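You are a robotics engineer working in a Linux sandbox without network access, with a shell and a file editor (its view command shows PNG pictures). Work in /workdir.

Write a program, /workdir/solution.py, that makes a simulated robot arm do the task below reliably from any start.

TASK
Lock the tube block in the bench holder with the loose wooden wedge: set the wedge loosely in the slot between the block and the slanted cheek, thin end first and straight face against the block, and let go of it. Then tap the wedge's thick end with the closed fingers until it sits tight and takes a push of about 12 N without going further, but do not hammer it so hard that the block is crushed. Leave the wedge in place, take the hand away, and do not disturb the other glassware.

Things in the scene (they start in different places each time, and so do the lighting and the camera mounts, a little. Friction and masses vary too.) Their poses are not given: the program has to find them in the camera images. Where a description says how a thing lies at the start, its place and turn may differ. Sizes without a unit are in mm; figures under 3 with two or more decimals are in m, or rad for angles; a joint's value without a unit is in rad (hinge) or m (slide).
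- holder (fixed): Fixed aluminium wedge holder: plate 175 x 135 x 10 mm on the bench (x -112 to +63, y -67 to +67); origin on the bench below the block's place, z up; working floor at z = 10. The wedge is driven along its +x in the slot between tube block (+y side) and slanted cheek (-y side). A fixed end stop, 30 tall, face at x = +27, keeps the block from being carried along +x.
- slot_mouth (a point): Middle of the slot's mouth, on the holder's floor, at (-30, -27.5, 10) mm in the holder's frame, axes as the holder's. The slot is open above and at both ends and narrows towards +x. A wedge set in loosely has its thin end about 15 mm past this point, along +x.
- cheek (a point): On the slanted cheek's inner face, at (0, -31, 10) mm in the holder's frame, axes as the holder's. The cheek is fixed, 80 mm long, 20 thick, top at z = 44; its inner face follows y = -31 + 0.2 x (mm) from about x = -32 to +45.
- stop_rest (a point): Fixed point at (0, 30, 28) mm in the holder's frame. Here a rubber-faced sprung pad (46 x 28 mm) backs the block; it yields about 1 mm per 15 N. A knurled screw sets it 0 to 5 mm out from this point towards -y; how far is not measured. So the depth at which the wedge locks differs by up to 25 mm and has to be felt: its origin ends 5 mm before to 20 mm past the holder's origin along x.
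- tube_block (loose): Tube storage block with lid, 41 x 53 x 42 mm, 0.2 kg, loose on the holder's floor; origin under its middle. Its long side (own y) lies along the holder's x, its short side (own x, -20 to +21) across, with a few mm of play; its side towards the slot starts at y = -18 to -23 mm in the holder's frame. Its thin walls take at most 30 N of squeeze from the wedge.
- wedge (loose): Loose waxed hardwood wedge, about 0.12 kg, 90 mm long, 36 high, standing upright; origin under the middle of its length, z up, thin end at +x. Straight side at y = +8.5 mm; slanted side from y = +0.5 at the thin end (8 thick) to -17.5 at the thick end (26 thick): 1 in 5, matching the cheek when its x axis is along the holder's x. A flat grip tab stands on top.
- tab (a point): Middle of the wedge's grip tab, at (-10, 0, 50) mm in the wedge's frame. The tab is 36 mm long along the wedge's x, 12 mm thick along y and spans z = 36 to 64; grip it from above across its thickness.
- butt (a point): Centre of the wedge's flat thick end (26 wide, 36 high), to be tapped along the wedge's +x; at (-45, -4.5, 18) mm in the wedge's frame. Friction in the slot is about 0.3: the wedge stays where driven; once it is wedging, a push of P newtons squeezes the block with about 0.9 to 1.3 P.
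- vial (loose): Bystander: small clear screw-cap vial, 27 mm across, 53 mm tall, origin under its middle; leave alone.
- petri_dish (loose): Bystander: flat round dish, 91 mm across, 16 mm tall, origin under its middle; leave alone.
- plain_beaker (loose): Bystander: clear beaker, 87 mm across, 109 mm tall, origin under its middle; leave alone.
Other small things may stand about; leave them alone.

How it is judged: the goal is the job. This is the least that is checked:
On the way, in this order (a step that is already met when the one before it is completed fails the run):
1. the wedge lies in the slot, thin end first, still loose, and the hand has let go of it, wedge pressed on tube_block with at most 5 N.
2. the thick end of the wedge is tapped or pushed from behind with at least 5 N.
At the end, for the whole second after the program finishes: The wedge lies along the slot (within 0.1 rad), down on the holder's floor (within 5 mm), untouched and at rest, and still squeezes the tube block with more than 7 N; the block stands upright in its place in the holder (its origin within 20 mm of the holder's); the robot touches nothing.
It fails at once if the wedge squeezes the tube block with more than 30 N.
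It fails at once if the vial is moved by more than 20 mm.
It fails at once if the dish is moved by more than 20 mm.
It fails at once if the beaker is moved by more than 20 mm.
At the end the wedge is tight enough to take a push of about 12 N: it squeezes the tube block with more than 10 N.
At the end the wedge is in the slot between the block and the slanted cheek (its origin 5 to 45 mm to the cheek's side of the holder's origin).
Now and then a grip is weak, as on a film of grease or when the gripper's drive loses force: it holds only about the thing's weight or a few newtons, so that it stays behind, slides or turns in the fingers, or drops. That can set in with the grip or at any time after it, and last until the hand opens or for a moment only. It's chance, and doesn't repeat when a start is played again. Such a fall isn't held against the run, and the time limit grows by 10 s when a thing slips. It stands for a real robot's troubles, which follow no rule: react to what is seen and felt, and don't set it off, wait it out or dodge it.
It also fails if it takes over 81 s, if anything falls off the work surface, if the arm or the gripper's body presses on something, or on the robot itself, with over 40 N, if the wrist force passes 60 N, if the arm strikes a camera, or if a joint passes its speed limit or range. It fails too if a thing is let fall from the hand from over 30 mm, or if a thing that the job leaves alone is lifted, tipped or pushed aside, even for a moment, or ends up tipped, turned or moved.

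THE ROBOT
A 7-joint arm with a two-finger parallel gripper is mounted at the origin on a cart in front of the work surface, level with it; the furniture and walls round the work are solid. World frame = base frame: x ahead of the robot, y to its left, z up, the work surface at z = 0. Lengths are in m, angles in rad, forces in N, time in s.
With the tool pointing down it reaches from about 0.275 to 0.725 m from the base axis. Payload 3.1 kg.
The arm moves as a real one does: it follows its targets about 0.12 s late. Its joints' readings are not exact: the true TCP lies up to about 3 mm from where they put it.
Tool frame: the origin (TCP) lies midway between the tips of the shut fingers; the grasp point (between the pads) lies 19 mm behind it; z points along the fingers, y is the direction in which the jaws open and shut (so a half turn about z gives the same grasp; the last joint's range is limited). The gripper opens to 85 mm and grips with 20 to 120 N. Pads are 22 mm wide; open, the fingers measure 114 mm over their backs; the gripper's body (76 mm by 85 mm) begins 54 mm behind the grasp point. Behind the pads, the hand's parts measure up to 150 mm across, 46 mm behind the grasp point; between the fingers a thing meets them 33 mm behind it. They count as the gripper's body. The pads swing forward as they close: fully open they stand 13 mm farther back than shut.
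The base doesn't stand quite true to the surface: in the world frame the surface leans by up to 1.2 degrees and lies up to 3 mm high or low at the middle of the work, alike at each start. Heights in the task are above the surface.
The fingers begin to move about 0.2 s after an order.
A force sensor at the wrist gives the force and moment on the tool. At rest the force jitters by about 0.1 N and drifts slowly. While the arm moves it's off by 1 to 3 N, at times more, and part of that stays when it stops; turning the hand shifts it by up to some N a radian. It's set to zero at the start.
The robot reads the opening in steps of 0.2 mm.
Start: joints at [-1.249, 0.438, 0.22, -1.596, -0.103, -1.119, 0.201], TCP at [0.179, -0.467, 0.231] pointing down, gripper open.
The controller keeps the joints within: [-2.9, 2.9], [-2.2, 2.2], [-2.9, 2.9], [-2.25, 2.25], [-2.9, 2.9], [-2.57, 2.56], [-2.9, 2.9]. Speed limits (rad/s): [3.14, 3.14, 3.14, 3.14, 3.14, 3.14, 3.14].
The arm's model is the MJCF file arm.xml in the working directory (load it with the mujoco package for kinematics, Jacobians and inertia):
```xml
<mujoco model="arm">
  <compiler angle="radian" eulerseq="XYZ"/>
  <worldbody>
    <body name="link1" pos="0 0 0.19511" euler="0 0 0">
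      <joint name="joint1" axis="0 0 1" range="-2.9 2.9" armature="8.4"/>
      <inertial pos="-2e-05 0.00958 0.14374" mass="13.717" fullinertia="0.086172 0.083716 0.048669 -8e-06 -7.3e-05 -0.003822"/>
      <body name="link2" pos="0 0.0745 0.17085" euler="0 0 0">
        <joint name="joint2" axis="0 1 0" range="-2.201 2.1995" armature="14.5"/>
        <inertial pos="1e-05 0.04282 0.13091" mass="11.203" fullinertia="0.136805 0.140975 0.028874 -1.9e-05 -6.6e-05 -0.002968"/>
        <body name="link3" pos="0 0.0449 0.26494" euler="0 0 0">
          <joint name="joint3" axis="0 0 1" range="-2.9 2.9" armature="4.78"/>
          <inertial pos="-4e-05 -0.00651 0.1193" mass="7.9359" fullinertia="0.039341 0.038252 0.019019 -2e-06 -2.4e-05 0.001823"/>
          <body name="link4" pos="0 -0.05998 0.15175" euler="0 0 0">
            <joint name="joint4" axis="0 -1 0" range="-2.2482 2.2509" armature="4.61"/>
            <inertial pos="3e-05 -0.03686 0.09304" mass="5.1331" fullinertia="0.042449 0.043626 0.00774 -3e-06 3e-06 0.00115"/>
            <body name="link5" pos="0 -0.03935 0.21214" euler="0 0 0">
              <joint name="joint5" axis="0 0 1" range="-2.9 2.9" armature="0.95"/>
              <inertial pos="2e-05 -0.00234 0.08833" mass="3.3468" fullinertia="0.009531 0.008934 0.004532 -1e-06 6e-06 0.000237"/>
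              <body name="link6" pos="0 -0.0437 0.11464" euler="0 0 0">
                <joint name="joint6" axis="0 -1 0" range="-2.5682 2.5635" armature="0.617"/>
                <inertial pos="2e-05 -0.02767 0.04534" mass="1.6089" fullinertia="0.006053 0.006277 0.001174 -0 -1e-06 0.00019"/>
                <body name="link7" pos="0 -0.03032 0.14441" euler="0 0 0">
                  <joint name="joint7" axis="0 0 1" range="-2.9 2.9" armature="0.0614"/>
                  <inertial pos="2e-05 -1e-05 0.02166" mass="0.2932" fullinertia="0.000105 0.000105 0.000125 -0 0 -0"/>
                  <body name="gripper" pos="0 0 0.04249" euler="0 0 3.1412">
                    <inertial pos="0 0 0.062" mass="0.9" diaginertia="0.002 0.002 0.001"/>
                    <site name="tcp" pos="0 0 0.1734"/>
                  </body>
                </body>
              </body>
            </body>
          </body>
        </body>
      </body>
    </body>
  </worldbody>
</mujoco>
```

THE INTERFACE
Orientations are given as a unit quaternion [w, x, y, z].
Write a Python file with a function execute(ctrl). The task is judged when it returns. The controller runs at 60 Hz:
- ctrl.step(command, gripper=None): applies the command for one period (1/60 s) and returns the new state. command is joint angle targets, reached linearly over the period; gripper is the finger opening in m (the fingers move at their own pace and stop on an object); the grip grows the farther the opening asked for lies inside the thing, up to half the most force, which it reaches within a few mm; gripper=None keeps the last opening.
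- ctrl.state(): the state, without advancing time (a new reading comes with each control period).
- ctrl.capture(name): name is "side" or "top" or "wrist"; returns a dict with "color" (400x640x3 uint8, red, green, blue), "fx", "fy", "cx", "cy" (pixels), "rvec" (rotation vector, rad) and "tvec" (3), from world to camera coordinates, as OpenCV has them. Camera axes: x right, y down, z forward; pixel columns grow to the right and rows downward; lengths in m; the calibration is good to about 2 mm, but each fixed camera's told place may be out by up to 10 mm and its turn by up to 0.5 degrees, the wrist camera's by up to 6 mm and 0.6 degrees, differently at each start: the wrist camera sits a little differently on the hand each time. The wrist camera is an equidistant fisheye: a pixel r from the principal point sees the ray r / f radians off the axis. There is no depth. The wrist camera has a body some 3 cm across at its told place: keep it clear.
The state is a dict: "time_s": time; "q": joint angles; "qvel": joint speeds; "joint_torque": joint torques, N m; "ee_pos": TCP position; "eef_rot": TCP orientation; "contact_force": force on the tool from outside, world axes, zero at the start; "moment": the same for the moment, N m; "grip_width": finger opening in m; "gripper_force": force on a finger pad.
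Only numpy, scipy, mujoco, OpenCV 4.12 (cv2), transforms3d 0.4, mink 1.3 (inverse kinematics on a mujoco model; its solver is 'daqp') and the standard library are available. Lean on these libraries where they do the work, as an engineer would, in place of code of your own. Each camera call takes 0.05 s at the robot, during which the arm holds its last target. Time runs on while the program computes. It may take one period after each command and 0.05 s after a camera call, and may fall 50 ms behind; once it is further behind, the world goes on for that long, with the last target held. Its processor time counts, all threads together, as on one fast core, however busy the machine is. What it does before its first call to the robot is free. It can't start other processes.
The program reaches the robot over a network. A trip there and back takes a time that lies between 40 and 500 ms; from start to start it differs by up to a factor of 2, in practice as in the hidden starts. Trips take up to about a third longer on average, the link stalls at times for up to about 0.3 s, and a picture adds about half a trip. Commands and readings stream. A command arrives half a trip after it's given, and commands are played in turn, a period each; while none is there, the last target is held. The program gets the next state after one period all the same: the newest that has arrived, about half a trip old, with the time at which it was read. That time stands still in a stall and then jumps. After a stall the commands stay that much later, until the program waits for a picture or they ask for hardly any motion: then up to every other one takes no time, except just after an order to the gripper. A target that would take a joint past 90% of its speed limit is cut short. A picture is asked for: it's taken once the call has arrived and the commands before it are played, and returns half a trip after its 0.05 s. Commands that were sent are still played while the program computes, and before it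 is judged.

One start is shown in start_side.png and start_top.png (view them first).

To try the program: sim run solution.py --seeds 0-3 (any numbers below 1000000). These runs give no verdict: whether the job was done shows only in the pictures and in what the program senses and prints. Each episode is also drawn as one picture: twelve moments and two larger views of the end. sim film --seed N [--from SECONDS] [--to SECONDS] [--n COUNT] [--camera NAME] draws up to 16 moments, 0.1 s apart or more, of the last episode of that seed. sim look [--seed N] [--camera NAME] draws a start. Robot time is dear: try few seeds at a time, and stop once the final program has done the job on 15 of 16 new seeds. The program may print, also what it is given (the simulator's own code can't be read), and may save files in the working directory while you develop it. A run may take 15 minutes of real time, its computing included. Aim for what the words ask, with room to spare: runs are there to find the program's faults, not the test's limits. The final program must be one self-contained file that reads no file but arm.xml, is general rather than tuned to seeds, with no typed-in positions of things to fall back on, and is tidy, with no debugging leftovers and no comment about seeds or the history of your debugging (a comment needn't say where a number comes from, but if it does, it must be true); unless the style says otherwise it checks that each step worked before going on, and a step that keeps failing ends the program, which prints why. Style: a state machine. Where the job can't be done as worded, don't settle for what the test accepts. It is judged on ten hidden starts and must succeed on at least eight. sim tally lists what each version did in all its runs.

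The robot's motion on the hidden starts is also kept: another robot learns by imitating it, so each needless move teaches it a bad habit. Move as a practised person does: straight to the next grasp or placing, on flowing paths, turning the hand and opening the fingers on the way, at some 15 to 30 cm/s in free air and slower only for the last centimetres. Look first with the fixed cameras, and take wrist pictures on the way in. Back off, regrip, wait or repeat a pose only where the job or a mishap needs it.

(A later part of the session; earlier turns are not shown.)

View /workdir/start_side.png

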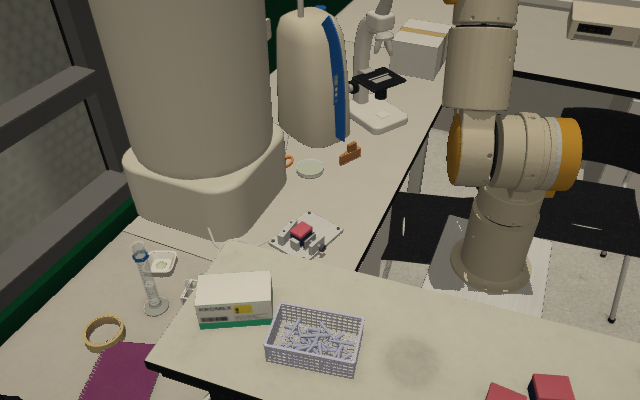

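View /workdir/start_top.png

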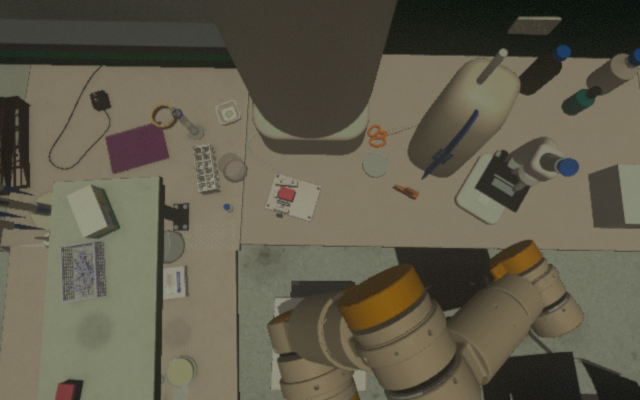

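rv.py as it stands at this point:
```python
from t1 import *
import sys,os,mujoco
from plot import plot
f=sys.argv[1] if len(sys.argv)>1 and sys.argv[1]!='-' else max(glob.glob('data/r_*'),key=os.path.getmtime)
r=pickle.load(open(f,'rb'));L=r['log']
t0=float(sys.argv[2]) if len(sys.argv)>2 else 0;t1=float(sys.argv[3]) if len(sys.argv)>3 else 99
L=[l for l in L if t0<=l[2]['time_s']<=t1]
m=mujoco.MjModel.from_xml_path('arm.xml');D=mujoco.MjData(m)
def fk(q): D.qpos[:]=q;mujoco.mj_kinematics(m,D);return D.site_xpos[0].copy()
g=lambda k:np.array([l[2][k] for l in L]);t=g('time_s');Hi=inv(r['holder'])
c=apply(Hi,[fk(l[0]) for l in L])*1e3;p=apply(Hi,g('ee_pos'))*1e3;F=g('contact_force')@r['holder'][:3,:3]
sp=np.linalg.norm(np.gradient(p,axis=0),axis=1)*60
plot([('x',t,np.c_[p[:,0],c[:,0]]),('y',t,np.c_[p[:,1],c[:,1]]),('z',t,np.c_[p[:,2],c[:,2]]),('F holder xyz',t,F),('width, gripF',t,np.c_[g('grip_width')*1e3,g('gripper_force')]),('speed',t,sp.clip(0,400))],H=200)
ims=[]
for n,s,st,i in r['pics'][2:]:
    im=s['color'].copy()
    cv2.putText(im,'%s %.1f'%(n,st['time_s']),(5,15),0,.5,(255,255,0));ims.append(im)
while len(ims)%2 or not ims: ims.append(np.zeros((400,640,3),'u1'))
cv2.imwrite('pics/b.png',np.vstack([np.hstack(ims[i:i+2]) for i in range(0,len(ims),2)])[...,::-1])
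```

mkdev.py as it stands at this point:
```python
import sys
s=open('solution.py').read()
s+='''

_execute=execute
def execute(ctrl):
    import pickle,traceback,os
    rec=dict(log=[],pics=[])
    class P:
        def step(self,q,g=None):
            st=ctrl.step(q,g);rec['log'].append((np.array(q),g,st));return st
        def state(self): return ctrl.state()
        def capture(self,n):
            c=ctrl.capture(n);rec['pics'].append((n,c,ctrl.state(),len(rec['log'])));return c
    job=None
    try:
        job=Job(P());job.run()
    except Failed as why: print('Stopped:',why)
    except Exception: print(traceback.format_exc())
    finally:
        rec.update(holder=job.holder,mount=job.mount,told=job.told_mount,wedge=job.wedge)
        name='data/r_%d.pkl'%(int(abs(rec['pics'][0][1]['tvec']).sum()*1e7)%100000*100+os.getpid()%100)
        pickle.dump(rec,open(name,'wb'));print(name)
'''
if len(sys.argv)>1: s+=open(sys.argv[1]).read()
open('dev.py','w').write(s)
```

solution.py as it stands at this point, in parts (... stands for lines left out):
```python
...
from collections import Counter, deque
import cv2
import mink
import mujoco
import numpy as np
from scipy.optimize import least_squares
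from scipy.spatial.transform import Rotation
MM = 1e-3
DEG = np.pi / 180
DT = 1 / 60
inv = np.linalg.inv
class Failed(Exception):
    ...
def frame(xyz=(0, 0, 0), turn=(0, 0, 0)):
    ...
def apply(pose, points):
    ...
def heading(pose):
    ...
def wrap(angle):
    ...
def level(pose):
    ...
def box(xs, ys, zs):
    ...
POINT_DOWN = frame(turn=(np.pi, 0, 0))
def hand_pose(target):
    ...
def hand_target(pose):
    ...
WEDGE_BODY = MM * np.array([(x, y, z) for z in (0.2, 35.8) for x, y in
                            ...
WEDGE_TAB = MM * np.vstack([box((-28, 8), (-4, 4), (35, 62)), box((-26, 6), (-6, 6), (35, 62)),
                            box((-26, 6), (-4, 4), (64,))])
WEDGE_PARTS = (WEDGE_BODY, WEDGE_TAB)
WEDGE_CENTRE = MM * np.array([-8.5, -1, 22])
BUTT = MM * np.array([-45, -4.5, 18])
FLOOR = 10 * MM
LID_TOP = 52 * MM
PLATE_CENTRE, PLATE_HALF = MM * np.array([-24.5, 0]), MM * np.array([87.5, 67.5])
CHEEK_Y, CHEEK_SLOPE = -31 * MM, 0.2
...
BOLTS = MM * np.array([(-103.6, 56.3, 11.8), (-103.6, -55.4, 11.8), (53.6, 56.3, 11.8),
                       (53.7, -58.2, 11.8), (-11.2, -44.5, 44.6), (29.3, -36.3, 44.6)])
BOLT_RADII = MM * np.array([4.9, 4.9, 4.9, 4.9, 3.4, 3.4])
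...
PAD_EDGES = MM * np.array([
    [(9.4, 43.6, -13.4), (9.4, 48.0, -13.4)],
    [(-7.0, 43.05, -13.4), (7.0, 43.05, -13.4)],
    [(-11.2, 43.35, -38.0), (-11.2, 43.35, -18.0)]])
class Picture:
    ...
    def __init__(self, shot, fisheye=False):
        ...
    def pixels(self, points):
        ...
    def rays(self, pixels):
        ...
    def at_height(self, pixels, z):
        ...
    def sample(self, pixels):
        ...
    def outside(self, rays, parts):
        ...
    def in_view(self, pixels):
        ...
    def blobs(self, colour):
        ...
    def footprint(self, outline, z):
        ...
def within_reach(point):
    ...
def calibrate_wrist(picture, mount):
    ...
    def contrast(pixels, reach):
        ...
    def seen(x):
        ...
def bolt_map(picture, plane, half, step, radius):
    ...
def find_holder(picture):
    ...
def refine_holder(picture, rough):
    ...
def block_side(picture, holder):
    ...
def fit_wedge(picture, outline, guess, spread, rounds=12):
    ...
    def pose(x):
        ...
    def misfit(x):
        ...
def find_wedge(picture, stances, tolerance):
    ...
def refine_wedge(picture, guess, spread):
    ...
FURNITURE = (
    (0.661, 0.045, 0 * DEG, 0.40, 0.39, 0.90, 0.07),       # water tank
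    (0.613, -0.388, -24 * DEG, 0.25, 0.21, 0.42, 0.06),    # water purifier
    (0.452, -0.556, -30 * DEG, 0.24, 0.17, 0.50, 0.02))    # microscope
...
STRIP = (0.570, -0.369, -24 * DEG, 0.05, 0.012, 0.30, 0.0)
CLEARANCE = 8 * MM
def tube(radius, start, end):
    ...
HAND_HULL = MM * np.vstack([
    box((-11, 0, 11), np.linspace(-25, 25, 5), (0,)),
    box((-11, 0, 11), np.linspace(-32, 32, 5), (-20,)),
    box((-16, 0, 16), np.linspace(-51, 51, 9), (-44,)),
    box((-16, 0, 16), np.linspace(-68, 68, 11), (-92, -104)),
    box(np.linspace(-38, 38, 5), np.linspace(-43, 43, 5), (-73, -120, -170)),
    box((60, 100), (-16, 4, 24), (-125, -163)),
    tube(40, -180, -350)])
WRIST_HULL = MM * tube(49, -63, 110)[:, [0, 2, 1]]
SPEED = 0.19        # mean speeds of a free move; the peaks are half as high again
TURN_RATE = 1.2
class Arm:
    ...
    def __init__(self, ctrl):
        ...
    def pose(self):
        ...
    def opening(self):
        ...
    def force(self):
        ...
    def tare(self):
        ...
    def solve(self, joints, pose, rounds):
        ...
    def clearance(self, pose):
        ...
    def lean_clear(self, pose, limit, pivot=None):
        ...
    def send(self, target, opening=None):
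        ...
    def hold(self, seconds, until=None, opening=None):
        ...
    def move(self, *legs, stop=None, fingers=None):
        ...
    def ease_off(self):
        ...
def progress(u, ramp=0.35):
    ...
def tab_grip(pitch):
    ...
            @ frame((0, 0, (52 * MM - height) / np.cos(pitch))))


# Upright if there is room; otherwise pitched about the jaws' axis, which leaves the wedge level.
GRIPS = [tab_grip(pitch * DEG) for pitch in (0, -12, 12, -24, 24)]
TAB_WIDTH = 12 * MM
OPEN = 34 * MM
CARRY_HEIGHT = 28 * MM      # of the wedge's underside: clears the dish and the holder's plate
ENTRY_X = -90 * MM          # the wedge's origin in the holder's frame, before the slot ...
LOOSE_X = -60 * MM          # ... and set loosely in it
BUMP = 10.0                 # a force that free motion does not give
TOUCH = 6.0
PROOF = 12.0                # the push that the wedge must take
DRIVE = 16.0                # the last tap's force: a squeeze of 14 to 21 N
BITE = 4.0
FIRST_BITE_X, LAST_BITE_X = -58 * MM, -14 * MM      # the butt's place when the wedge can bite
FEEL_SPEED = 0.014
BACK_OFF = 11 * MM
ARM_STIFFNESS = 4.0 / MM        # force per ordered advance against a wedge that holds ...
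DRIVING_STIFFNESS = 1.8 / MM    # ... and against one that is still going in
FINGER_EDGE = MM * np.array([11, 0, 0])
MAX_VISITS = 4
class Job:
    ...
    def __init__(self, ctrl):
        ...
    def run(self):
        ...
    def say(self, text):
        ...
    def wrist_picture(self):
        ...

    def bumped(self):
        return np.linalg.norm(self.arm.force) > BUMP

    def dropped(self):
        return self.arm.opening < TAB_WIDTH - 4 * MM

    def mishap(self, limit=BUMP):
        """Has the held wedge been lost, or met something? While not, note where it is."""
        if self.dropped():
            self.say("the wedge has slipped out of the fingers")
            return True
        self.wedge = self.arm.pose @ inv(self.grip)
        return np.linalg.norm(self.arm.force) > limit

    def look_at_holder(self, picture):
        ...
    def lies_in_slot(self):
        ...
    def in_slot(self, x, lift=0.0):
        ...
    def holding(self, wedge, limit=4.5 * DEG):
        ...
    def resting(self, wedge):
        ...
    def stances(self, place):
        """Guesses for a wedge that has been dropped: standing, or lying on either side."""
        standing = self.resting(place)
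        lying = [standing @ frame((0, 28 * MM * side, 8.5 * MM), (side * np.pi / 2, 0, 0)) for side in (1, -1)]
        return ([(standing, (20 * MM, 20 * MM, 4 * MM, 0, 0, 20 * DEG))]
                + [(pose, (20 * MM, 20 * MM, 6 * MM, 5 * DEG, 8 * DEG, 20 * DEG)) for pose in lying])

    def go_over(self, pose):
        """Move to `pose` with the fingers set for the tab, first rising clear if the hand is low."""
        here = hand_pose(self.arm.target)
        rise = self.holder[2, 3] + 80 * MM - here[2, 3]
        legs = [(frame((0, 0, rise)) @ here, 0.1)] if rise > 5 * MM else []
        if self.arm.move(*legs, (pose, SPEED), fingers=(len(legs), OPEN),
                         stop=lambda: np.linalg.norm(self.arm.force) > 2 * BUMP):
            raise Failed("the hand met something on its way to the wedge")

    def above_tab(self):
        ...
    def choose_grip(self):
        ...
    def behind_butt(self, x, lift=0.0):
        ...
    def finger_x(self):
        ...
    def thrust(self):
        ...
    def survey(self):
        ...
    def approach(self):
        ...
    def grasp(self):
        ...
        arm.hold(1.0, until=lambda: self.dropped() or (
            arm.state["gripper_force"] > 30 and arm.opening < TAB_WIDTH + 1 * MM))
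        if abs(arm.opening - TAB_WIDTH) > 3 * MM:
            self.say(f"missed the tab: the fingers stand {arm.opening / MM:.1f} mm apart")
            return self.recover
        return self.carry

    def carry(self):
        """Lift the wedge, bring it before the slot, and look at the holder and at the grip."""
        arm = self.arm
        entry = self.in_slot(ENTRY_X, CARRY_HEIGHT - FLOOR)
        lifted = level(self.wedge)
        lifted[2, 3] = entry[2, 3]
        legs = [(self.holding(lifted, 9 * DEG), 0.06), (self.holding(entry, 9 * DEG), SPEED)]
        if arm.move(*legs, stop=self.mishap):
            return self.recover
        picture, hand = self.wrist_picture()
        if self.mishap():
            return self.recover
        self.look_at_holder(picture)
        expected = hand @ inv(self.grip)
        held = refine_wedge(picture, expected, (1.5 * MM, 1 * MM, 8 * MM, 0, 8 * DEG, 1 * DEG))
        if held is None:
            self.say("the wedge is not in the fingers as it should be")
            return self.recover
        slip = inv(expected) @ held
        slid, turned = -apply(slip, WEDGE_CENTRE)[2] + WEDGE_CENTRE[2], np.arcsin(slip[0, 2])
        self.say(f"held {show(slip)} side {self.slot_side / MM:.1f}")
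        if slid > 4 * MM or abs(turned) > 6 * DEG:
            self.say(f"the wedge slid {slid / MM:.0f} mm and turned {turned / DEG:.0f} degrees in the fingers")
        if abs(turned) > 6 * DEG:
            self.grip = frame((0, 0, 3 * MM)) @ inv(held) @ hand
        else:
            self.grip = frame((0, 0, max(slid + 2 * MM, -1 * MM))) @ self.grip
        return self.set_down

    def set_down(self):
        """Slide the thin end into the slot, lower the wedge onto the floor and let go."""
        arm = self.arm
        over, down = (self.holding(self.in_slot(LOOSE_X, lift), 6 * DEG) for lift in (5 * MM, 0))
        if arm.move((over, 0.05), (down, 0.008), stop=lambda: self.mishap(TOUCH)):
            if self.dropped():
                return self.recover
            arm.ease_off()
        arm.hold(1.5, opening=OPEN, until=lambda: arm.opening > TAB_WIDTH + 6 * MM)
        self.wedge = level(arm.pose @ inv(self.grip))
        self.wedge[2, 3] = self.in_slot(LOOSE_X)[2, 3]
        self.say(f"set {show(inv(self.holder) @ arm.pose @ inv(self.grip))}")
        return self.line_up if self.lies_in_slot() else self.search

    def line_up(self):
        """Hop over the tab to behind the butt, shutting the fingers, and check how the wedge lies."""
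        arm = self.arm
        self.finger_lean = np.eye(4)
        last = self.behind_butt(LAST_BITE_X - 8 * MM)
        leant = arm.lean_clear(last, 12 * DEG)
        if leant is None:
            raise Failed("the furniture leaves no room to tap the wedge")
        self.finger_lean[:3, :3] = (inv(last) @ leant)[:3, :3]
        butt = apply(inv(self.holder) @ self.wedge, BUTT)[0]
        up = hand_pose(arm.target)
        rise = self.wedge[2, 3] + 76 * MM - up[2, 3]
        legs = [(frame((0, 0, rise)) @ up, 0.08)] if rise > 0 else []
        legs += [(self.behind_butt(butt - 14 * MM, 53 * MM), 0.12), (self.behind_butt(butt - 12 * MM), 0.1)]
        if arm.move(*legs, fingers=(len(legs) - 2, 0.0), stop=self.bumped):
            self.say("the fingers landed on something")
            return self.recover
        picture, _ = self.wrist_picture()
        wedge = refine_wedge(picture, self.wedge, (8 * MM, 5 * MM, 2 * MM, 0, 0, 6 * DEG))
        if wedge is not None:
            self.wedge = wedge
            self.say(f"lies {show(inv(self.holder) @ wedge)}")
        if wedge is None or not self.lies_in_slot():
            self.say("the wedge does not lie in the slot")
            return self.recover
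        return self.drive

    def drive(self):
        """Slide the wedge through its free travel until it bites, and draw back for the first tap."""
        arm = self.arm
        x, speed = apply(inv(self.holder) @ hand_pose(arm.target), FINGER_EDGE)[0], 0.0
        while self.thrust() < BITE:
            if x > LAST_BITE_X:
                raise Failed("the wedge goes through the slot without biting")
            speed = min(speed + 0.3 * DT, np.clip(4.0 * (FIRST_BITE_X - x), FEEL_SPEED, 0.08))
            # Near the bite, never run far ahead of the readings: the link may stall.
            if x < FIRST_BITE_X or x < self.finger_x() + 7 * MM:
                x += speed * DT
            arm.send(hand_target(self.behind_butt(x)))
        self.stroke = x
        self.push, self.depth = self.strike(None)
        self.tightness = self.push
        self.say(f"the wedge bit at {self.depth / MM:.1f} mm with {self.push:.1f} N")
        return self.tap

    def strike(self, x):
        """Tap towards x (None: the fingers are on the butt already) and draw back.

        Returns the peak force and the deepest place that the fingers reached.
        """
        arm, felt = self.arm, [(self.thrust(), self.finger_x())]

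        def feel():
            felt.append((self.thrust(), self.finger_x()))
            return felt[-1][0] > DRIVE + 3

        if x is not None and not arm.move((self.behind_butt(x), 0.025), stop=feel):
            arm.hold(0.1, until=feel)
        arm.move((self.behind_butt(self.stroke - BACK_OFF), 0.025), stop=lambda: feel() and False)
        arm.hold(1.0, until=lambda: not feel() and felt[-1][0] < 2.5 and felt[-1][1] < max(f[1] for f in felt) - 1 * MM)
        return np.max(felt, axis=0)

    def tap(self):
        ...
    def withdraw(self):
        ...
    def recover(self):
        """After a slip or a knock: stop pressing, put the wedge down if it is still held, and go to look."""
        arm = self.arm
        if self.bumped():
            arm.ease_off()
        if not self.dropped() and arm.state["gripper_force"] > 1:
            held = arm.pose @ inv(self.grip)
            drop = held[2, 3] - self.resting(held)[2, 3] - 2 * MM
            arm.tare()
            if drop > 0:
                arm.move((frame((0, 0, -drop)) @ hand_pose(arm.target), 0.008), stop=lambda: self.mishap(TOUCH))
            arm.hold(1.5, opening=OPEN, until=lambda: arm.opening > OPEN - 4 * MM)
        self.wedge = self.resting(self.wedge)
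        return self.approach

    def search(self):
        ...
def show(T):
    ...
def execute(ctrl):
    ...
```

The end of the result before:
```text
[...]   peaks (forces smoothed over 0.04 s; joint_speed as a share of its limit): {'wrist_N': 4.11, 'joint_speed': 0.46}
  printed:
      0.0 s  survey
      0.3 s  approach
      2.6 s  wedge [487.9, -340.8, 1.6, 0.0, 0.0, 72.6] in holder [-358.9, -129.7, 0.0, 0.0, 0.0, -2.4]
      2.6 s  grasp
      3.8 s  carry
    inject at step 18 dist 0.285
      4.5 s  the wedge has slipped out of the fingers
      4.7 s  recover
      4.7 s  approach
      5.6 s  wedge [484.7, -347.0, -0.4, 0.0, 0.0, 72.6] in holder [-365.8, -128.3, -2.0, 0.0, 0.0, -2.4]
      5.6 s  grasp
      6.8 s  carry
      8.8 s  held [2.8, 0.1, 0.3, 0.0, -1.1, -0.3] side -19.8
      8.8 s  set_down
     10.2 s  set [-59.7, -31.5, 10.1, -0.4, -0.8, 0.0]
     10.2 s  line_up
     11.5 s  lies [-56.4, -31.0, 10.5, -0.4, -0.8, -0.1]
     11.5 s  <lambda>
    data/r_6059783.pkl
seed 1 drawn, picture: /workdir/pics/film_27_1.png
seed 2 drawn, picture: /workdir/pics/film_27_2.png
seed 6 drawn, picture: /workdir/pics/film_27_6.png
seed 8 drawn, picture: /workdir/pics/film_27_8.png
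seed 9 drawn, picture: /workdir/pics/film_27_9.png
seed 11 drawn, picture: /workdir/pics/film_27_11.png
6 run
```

```bash
cd /workdir; python rv.py data/r_1561249.pkl 6 9; cp pics/a.png pics/c.png; python rv.py data/r_7146647.pkl 5.5 12
```

View /workdir/pics/c.png

View /workdir/pics/b.png

View /workdir/pics/a.png

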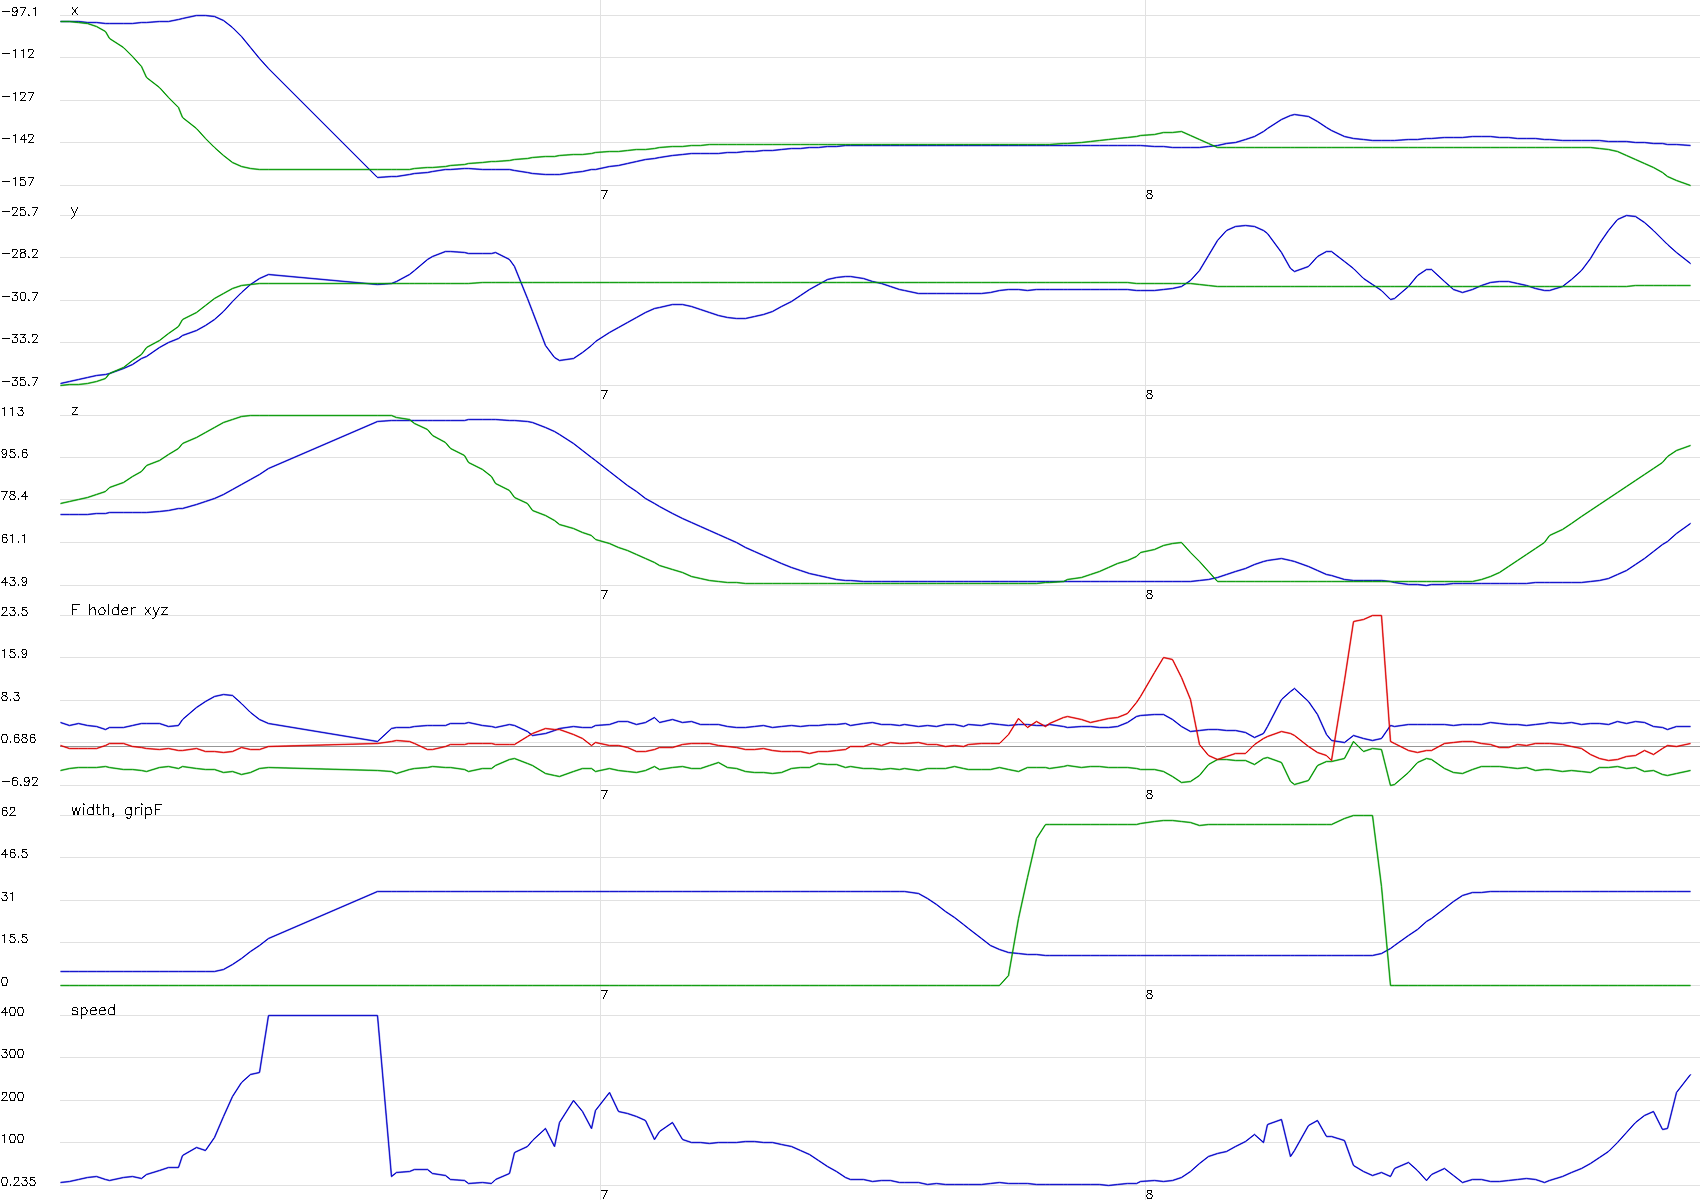

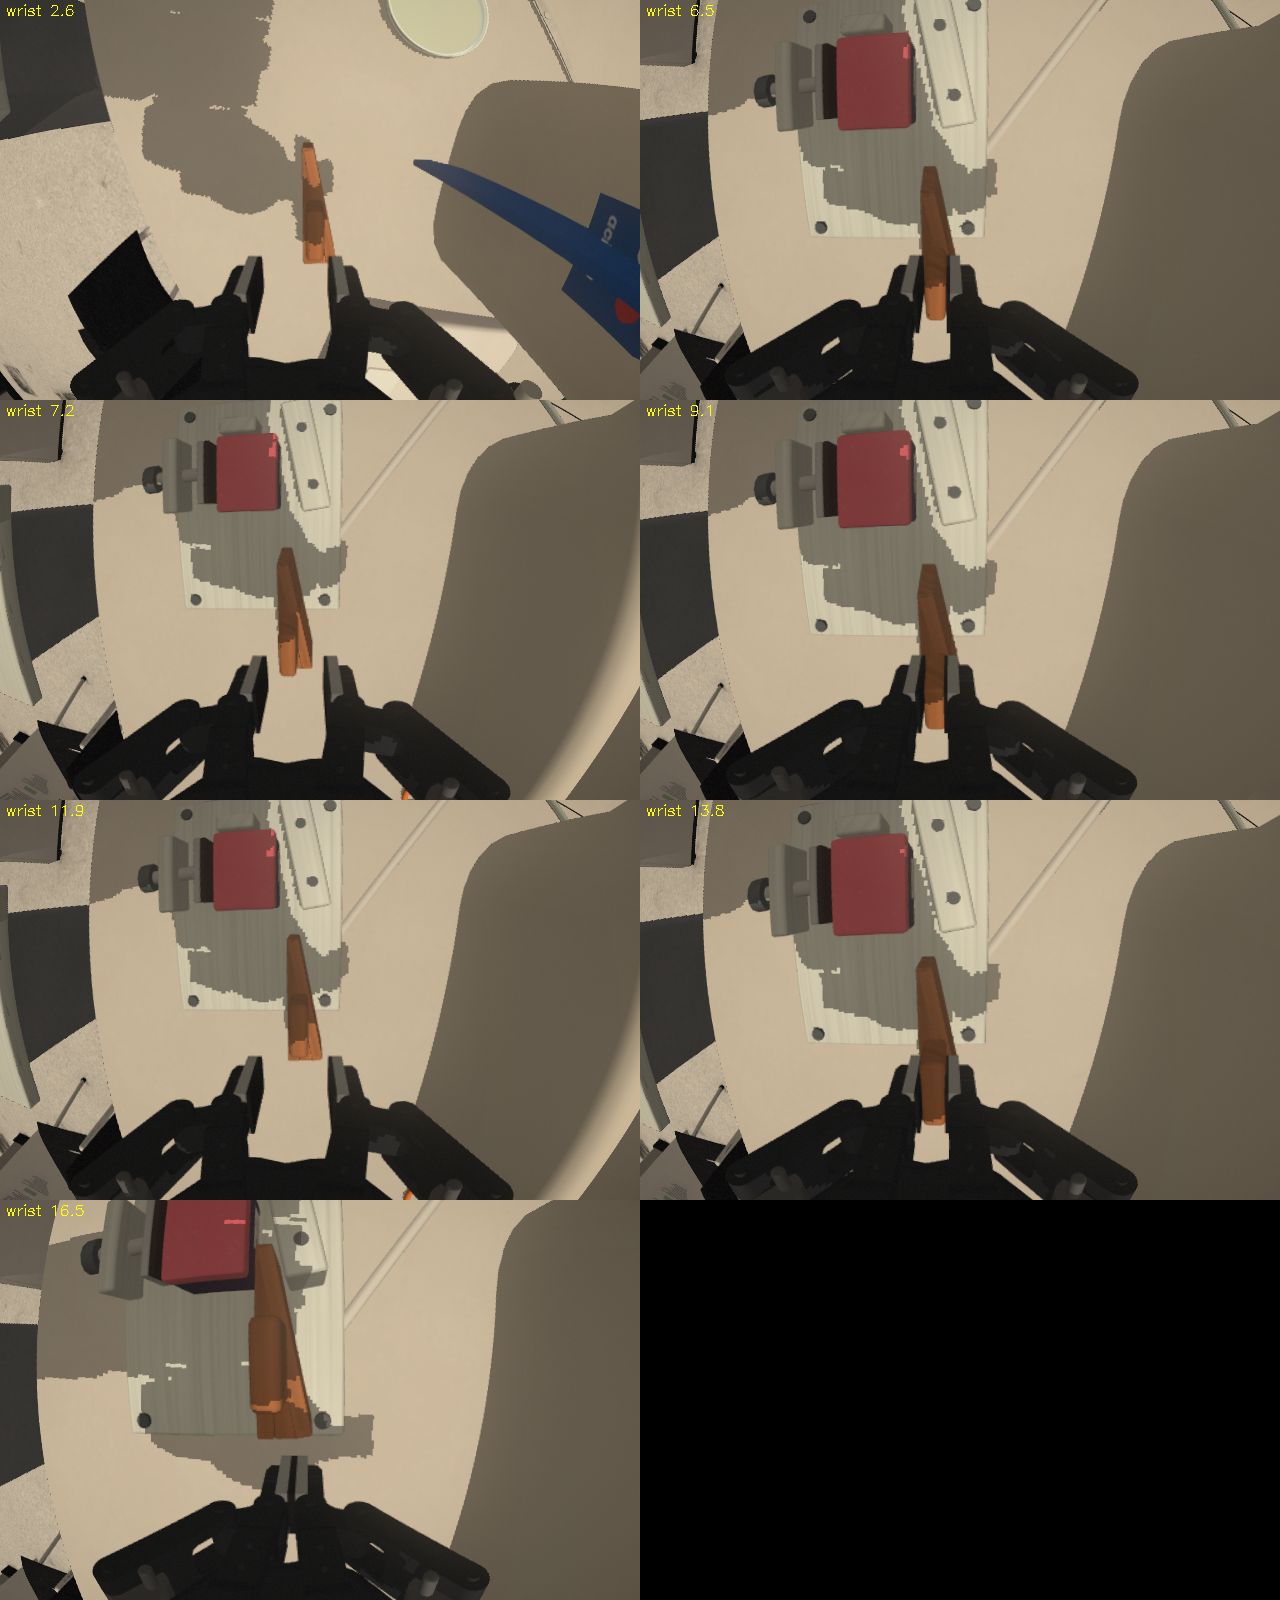

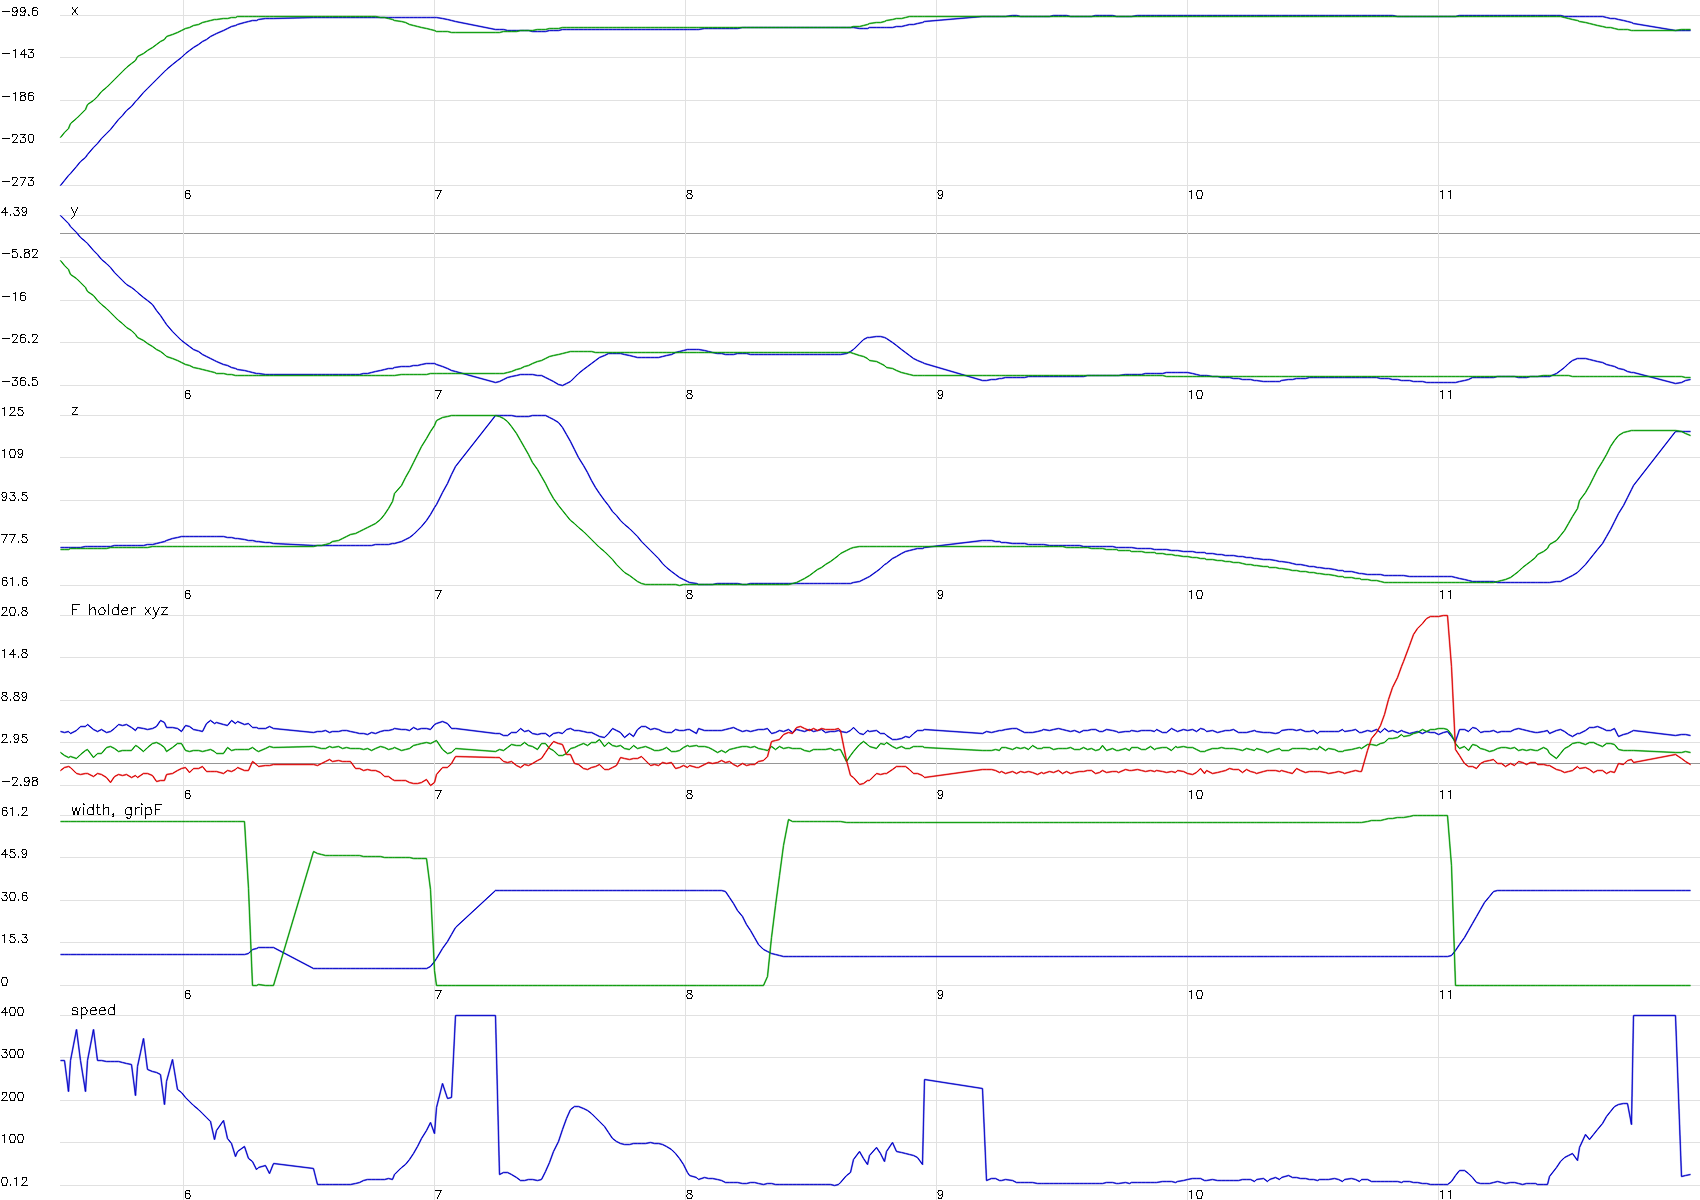

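```bash
cd /workdir; python - <<'E'
s=open('solution.py').read()
def rep(a,b):
    global s
    assert a in s,a
    s=s.replace(a,b)
a=s.index("    def carry(self):");b=s.index("    def strike(self")
s=s[:a]+'''    def carry(self):
        """Lift the wedge, bring it before the slot, and look at the holder and at the grip."""
        arm = self.arm
        rise = max(self.holder[2, 3] + CARRY_HEIGHT - self.wedge[2, 3], 14 * MM)
        lifted = frame((0, 0, rise)) @ hand_pose(arm.target)
        entry = self.holding(self.in_slot(ENTRY_X, ENTRY_HEIGHT), 9 * DEG)
        if arm.move((lifted, 0.06), (entry, SPEED), stop=lambda: self.mishap(1.5 * BUMP)):
            return self.recover
        picture, hand = self.wrist_picture()
        self.look_at_holder(picture)
        if self.mishap(BUMP):
            return self.recover
        expected = hand @ inv(self.grip)
        held = refine_wedge(picture, expected, (1.5 * MM, 1 * MM, 8 * MM, 0, 8 * DEG, 1 * DEG))
        if held is None:
            self.say("the wedge does not sit straight in the fingers")
            return self.recover
        slip = inv(expected) @ held
        slid, turned = WEDGE_CENTRE[2] - apply(slip, WEDGE_CENTRE)[2], np.arcsin(slip[0, 2])
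        self.say(f"held {show(slip)} side {self.slot_side / MM:.1f}")
        if slid > 4 * MM or abs(turned) > 6 * DEG:
            self.say(f"the wedge slid {slid / MM:.0f} mm and turned {turned / DEG:.0f} degrees in the fingers")
        if abs(turned) > 6 * DEG:
            self.grip = frame((0, 0, 3 * MM)) @ inv(held) @ hand
        else:
            self.grip = frame((0, 0, max(slid + 2 * MM, -1 * MM))) @ self.grip
        return self.set_down

    def set_down(self):
        """Slide the thin end into the slot, lower the wedge onto the floor and let go."""
        arm = self.arm
        over, down = (self.holding(self.in_slot(LOOSE_X, lift), 9 * DEG) for lift in (5 * MM, 0))
        # A light grip lets the tab slide in the pads should the wedge touch down early.
        if arm.move((over, 0.05), (down, 0.008), fingers=(0, LIGHT_GRIP), stop=lambda: self.mishap(TOUCH)):
            arm.ease_off()
        self.say(f"set {show(inv(self.holder) @ arm.pose @ inv(self.grip))} grip {arm.state['gripper_force']:.1f}")
        self.let_go()
        self.wedge = self.resting(arm.pose @ inv(self.grip))
        return self.line_up if self.lies_in_slot() else self.recover

    def line_up(self):
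        """Hop over the tab to above the butt, shutting the fingers, and check how the wedge lies."""
        arm = self.arm
        self.finger_lean = np.eye(4)
        last = self.behind_butt(LAST_BITE_X - 8 * MM)
        self.finger_lean[:3, :3] = (inv(last) @ arm.lean_clear(last, 12 * DEG))[:3, :3]
        legs = [*self.rise_clear(86 * MM), (self.behind_butt(self.butt_x() - 12 * MM, 58 * MM), 0.12)]
        if arm.move(*legs, fingers=(len(legs) - 1, 0.0), stop=self.bumped):
            self.say("the fingers met something")
            return self.recover
        picture, _ = self.wrist_picture()
        wedge = refine_wedge(picture, self.wedge, (8 * MM, 5 * MM, 2 * MM, 0, 0, 6 * DEG))
        if wedge is not None:
            self.wedge = wedge
            self.say(f"lies {show(inv(self.holder) @ wedge)}")
        if wedge is None or not self.lies_in_slot():
            self.say("the wedge does not lie in the slot")
            return self.recover
        return self.drive

    def drive(self):
        """Come down behind the butt and slide the wedge through its free travel until it bites."""
        arm = self.arm
        x, speed = self.butt_x() - 11 * MM, 0.0
        if arm.move((self.behind_butt(x), 0.1), stop=self.bumped):
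            self.say("the fingers landed on something")
            return self.recover
        while self.thrust() < (BITE if x > FIRST_BITE_X else BITE + 3):
            if x > LAST_BITE_X:
                raise Failed("the wedge goes through the slot without biting")
            speed = min(speed + 0.3 * DT, np.clip(4.0 * (FIRST_BITE_X - x), FEEL_SPEED, 0.08))
            # Near the bite, never run far ahead of the readings: the link may stall.
            if x < FIRST_BITE_X or x < self.finger_x() + 7 * MM:
                x += speed * DT
            arm.send(hand_target(self.behind_butt(x)))
        self.stroke = x
        self.push, self.depth = self.strike(None)
        if self.depth < FIRST_BITE_X - 6 * MM:
            self.say("the wedge caught on something before it could bite")
            self.wedge = self.in_slot(self.depth - BUTT[0])
            return self.recover
        self.tightness = self.push
        self.say(f"the wedge bit at {self.depth / MM:.1f} mm with {self.push:.1f} N")
        return self.tap

'''+s[b:]
rep('''        here = hand_pose(self.arm.target)
        rise = self.holder[2, 3] + 80 * MM - here[2, 3]
        legs = [(frame((0, 0, rise)) @ here, 0.1)] if rise > 5 * MM else []
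''','''        legs = self.rise_clear(86 * MM)
''')
rep('''    def go_over(self, pose):''','''    def rise_clear(self, height):
        """The leg, if one is needed, that takes the fingertips straight up to `height` over the bench."""
        here = hand_pose(self.arm.target)
        rise = self.holder[2, 3] + height - here[2, 3]
        return [(frame((0, 0, rise)) @ here, 0.09)] if rise > 3 * MM else []

    def let_go(self):
        if not self.arm.hold(2.0, opening=OPEN, until=lambda: self.arm.opening > TAB_WIDTH + 6 * MM):
            raise Failed("the fingers do not open")

    def butt_x(self):
        return apply(inv(self.holder) @ self.wedge, BUTT)[0]

    def go_over(self, pose):''')
rep("def mishap(self, limit=BUMP)","def mishap(self, limit)")
rep('''        if not self.dropped() and arm.state["gripper_force"] > 1:
''','''        if abs(arm.opening - TAB_WIDTH) < 3 * MM:
''')
rep('''            arm.hold(1.5, opening=OPEN, until=lambda: arm.opening > OPEN - 4 * MM)
''','''        if arm.state["gripper_force"] > 1:
            self.let_go()
''')
rep("CARRY_HEIGHT = 28 * MM      # of the wedge's underside: clears the dish and the holder's plate\n","LIGHT_GRIP = 11.3 * MM\nCARRY_HEIGHT = 28 * MM      # of the wedge's underside: clears the dish and the holder's plate\nENTRY_HEIGHT = 15 * MM      # over the holder's floor\n")
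open('solution.py','w').write(s)
E
python mkdev.py; sim run dev.py --seeds 14,20,23,96,114,73 | grep -v ' s  [a-z_]*$'
```

```text
seed 14: ran (20.67 s, 0.09 s of it while the program computed)
  peaks (forces smoothed over 0.04 s; joint_speed as a share of its limit): {'wrist_N': 15.7, 'joint_speed': 0.33}
  printed:
      2.8 s  wedge [562.0, -344.8, 1.1, 0.0, 0.0, 44.3] in holder [-473.2, 9.2, 0.0, 0.0, 0.0, -49.7]
      6.5 s  held [-2.6, 0.6, -2.5, 0.0, 4.0, 0.1] side -20.4
      7.5 s  set [-59.4, -31.8, 11.4, -0.3, -0.1, 0.0] grip 26.1
      8.9 s  lies [-59.6, -30.8, 9.5, -0.3, -0.1, 0.1]
     12.5 s  the wedge bit at -42.2 mm with 7.8 N
     13.7 s  tapped with 12.0 N (aim 13.8, -36.9); the fingers went +1.69 mm further
     14.9 s  tapped with 14.3 N (aim 16.0, -34.7); the fingers went +1.23 mm further
     16.1 s  tapped with 13.9 N (aim 16.0, -33.8); the fingers went +0.90 mm further
     17.2 s  tapped with 15.5 N (aim 16.0, -32.6); the fingers went +0.74 mm further
     18.3 s  tapped with 13.6 N (aim 13.5, -33.1); the fingers went -0.08 mm further
     19.3 s  ends [8.1, -21.1, 9.8, -0.3, -0.1, 0.0] guess [7.4, -21.0, 10.0, -0.3, -0.1, 0.0]
    data/r_7978602.pkl
seed 20: ran (19.12 s, 0.07 s of it while the program computed)
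  peaks (forces smoothed over 0.04 s; joint_speed as a share of its limit): {'wrist_N': 15.02, 'joint_speed': 0.44}
  printed:
      2.4 s  wedge [483.8, -324.6, -1.1, 0.0, 0.0, 57.0] in holder [-427.7, -11.4, 0.0, 0.0, 0.0, -29.0]
      5.8 s  held [-0.9, -0.0, 2.4, -0.0, 0.8, -0.2] side -22.0
      6.9 s  set [-59.9, -33.6, 11.5, -0.3, -0.6, -0.0] grip 29.2
      8.1 s  lies [-60.2, -33.5, 9.2, -0.2, -0.6, 0.0]
     12.4 s  the wedge bit at -32.7 mm with 7.3 N
     13.5 s  tapped with 11.7 N (aim 13.3, -27.5); the fingers went +2.43 mm further
     14.7 s  tapped with 12.7 N (aim 16.0, -25.1); the fingers went +1.05 mm further
     15.8 s  tapped with 14.5 N (aim 16.0, -23.3); the fingers went +1.38 mm further
     16.8 s  tapped with 14.6 N (aim 13.5, -23.5); the fingers went +0.15 mm further
     17.8 s  ends [17.3, -19.2, 10.6, -0.2, -0.6, 0.3] guess [17.3, -19.0, 10.0, -0.2, -0.6, 0.0]
    data/r_7788503.pkl
seed 23: ran (1.7 s, 0.09 s of it while the program computed)
  peaks (forces smoothed over 0.04 s; joint_speed as a share of its limit): {'wrist_N': 0.29, 'joint_speed': 0.0}
  printed:
    Stopped: the furniture leaves no room to grip the wedge
    data/r_9271606.pkl
seed 96: ran (3.73 s, 0.08 s of it while the program computed)
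  peaks (forces smoothed over 0.04 s; joint_speed as a share of its limit): {'wrist_N': 1.06, 'joint_speed': 0.42}
  printed:
      2.4 s  wedge [537.9, -395.1, 1.7, 0.0, 0.0, 52.1] in holder [-400.5, -20.8, 0.0, 0.0, 0.0, -32.9]
    Stopped: the furniture leaves no room to grip the wedge
    data/r_6020901.pkl
seed 114: ran (20.77 s, 0.08 s of it while the program computed)
  peaks (forces smoothed over 0.04 s; joint_speed as a share of its limit): {'wrist_N': 18.73, 'joint_speed': 0.48}
  printed:
      3.0 s  wedge [582.5, -190.6, -1.3, 0.0, 0.0, 40.6] in holder [-168.4, -125.9, 0.0, 0.0, 0.0, -49.4]
      4.8 s  the wedge has slipped out of the fingers
      5.7 s  wedge [577.6, -190.5, -1.8, 0.0, 0.0, 40.9] in holder [-168.3, -120.9, -0.5, 0.0, 0.0, -49.1]
      8.1 s  held [-0.5, 0.1, 0.2, 0.0, -0.4, -0.3] side -20.8
      9.1 s  set [-59.7, -32.1, 11.1, -0.5, -0.4, 0.0] grip 28.5
     10.3 s  lies [-59.3, -31.6, 9.3, -0.5, -0.4, 0.0]
     14.1 s  the wedge bit at -39.8 mm with 7.6 N
     15.2 s  tapped with 10.7 N (aim 13.6, -35.0); the fingers went +1.76 mm further
     16.4 s  tapped with 14.1 N (aim 16.0, -32.1); the fingers went +1.96 mm further
     17.5 s  tapped with 16.9 N (aim 16.0, -31.0); the fingers went +0.41 mm further
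     18.5 s  tapped with 14.3 N (aim 13.5, -31.8); the fingers went -0.08 mm further
     19.4 s  ends [10.1, -20.8, 10.4, -0.5, -0.4, -0.0] guess [9.3, -20.6, 10.0, -0.5, -0.4, 0.0]
    data/r_9635133.pkl
seed 73: stopped at 7.53 s: the arm or the gripper's body pressed on something with over 40 N (arm wrist1 on water_tank_c0) (7.53 s, 0.07 s of it while the program computed)
  peaks (forces smoothed over 0.04 s; joint_speed as a share of its limit): {'wrist_N': 18.66, 'joint_speed': 0.36}
  printed:
      2.8 s  wedge [485.9, -133.5, -2.4, 0.0, 0.0, 46.5] in holder [-210.2, 93.6, 0.0, 0.0, 0.0, -50.5]
      5.4 s  held [-1.4, 0.3, 0.9, 0.0, 0.2, -0.4] side -21.2
      6.4 s  set [-59.8, -33.4, 10.9, -6.5, 0.0, -0.1] grip 29.0
    data/r_6092241.pkl
seed 14 drawn, picture: /workdir/pics/film_33_14.png
seed 20 drawn, picture: /workdir/pics/film_33_20.png
seed 73 drawn, picture: /workdir/pics/film_33_73.png
seed 96 drawn, picture: /workdir/pics/film_33_96.png
seed 114 drawn, picture: /workdir/pics/film_33_114.png
6 run
```

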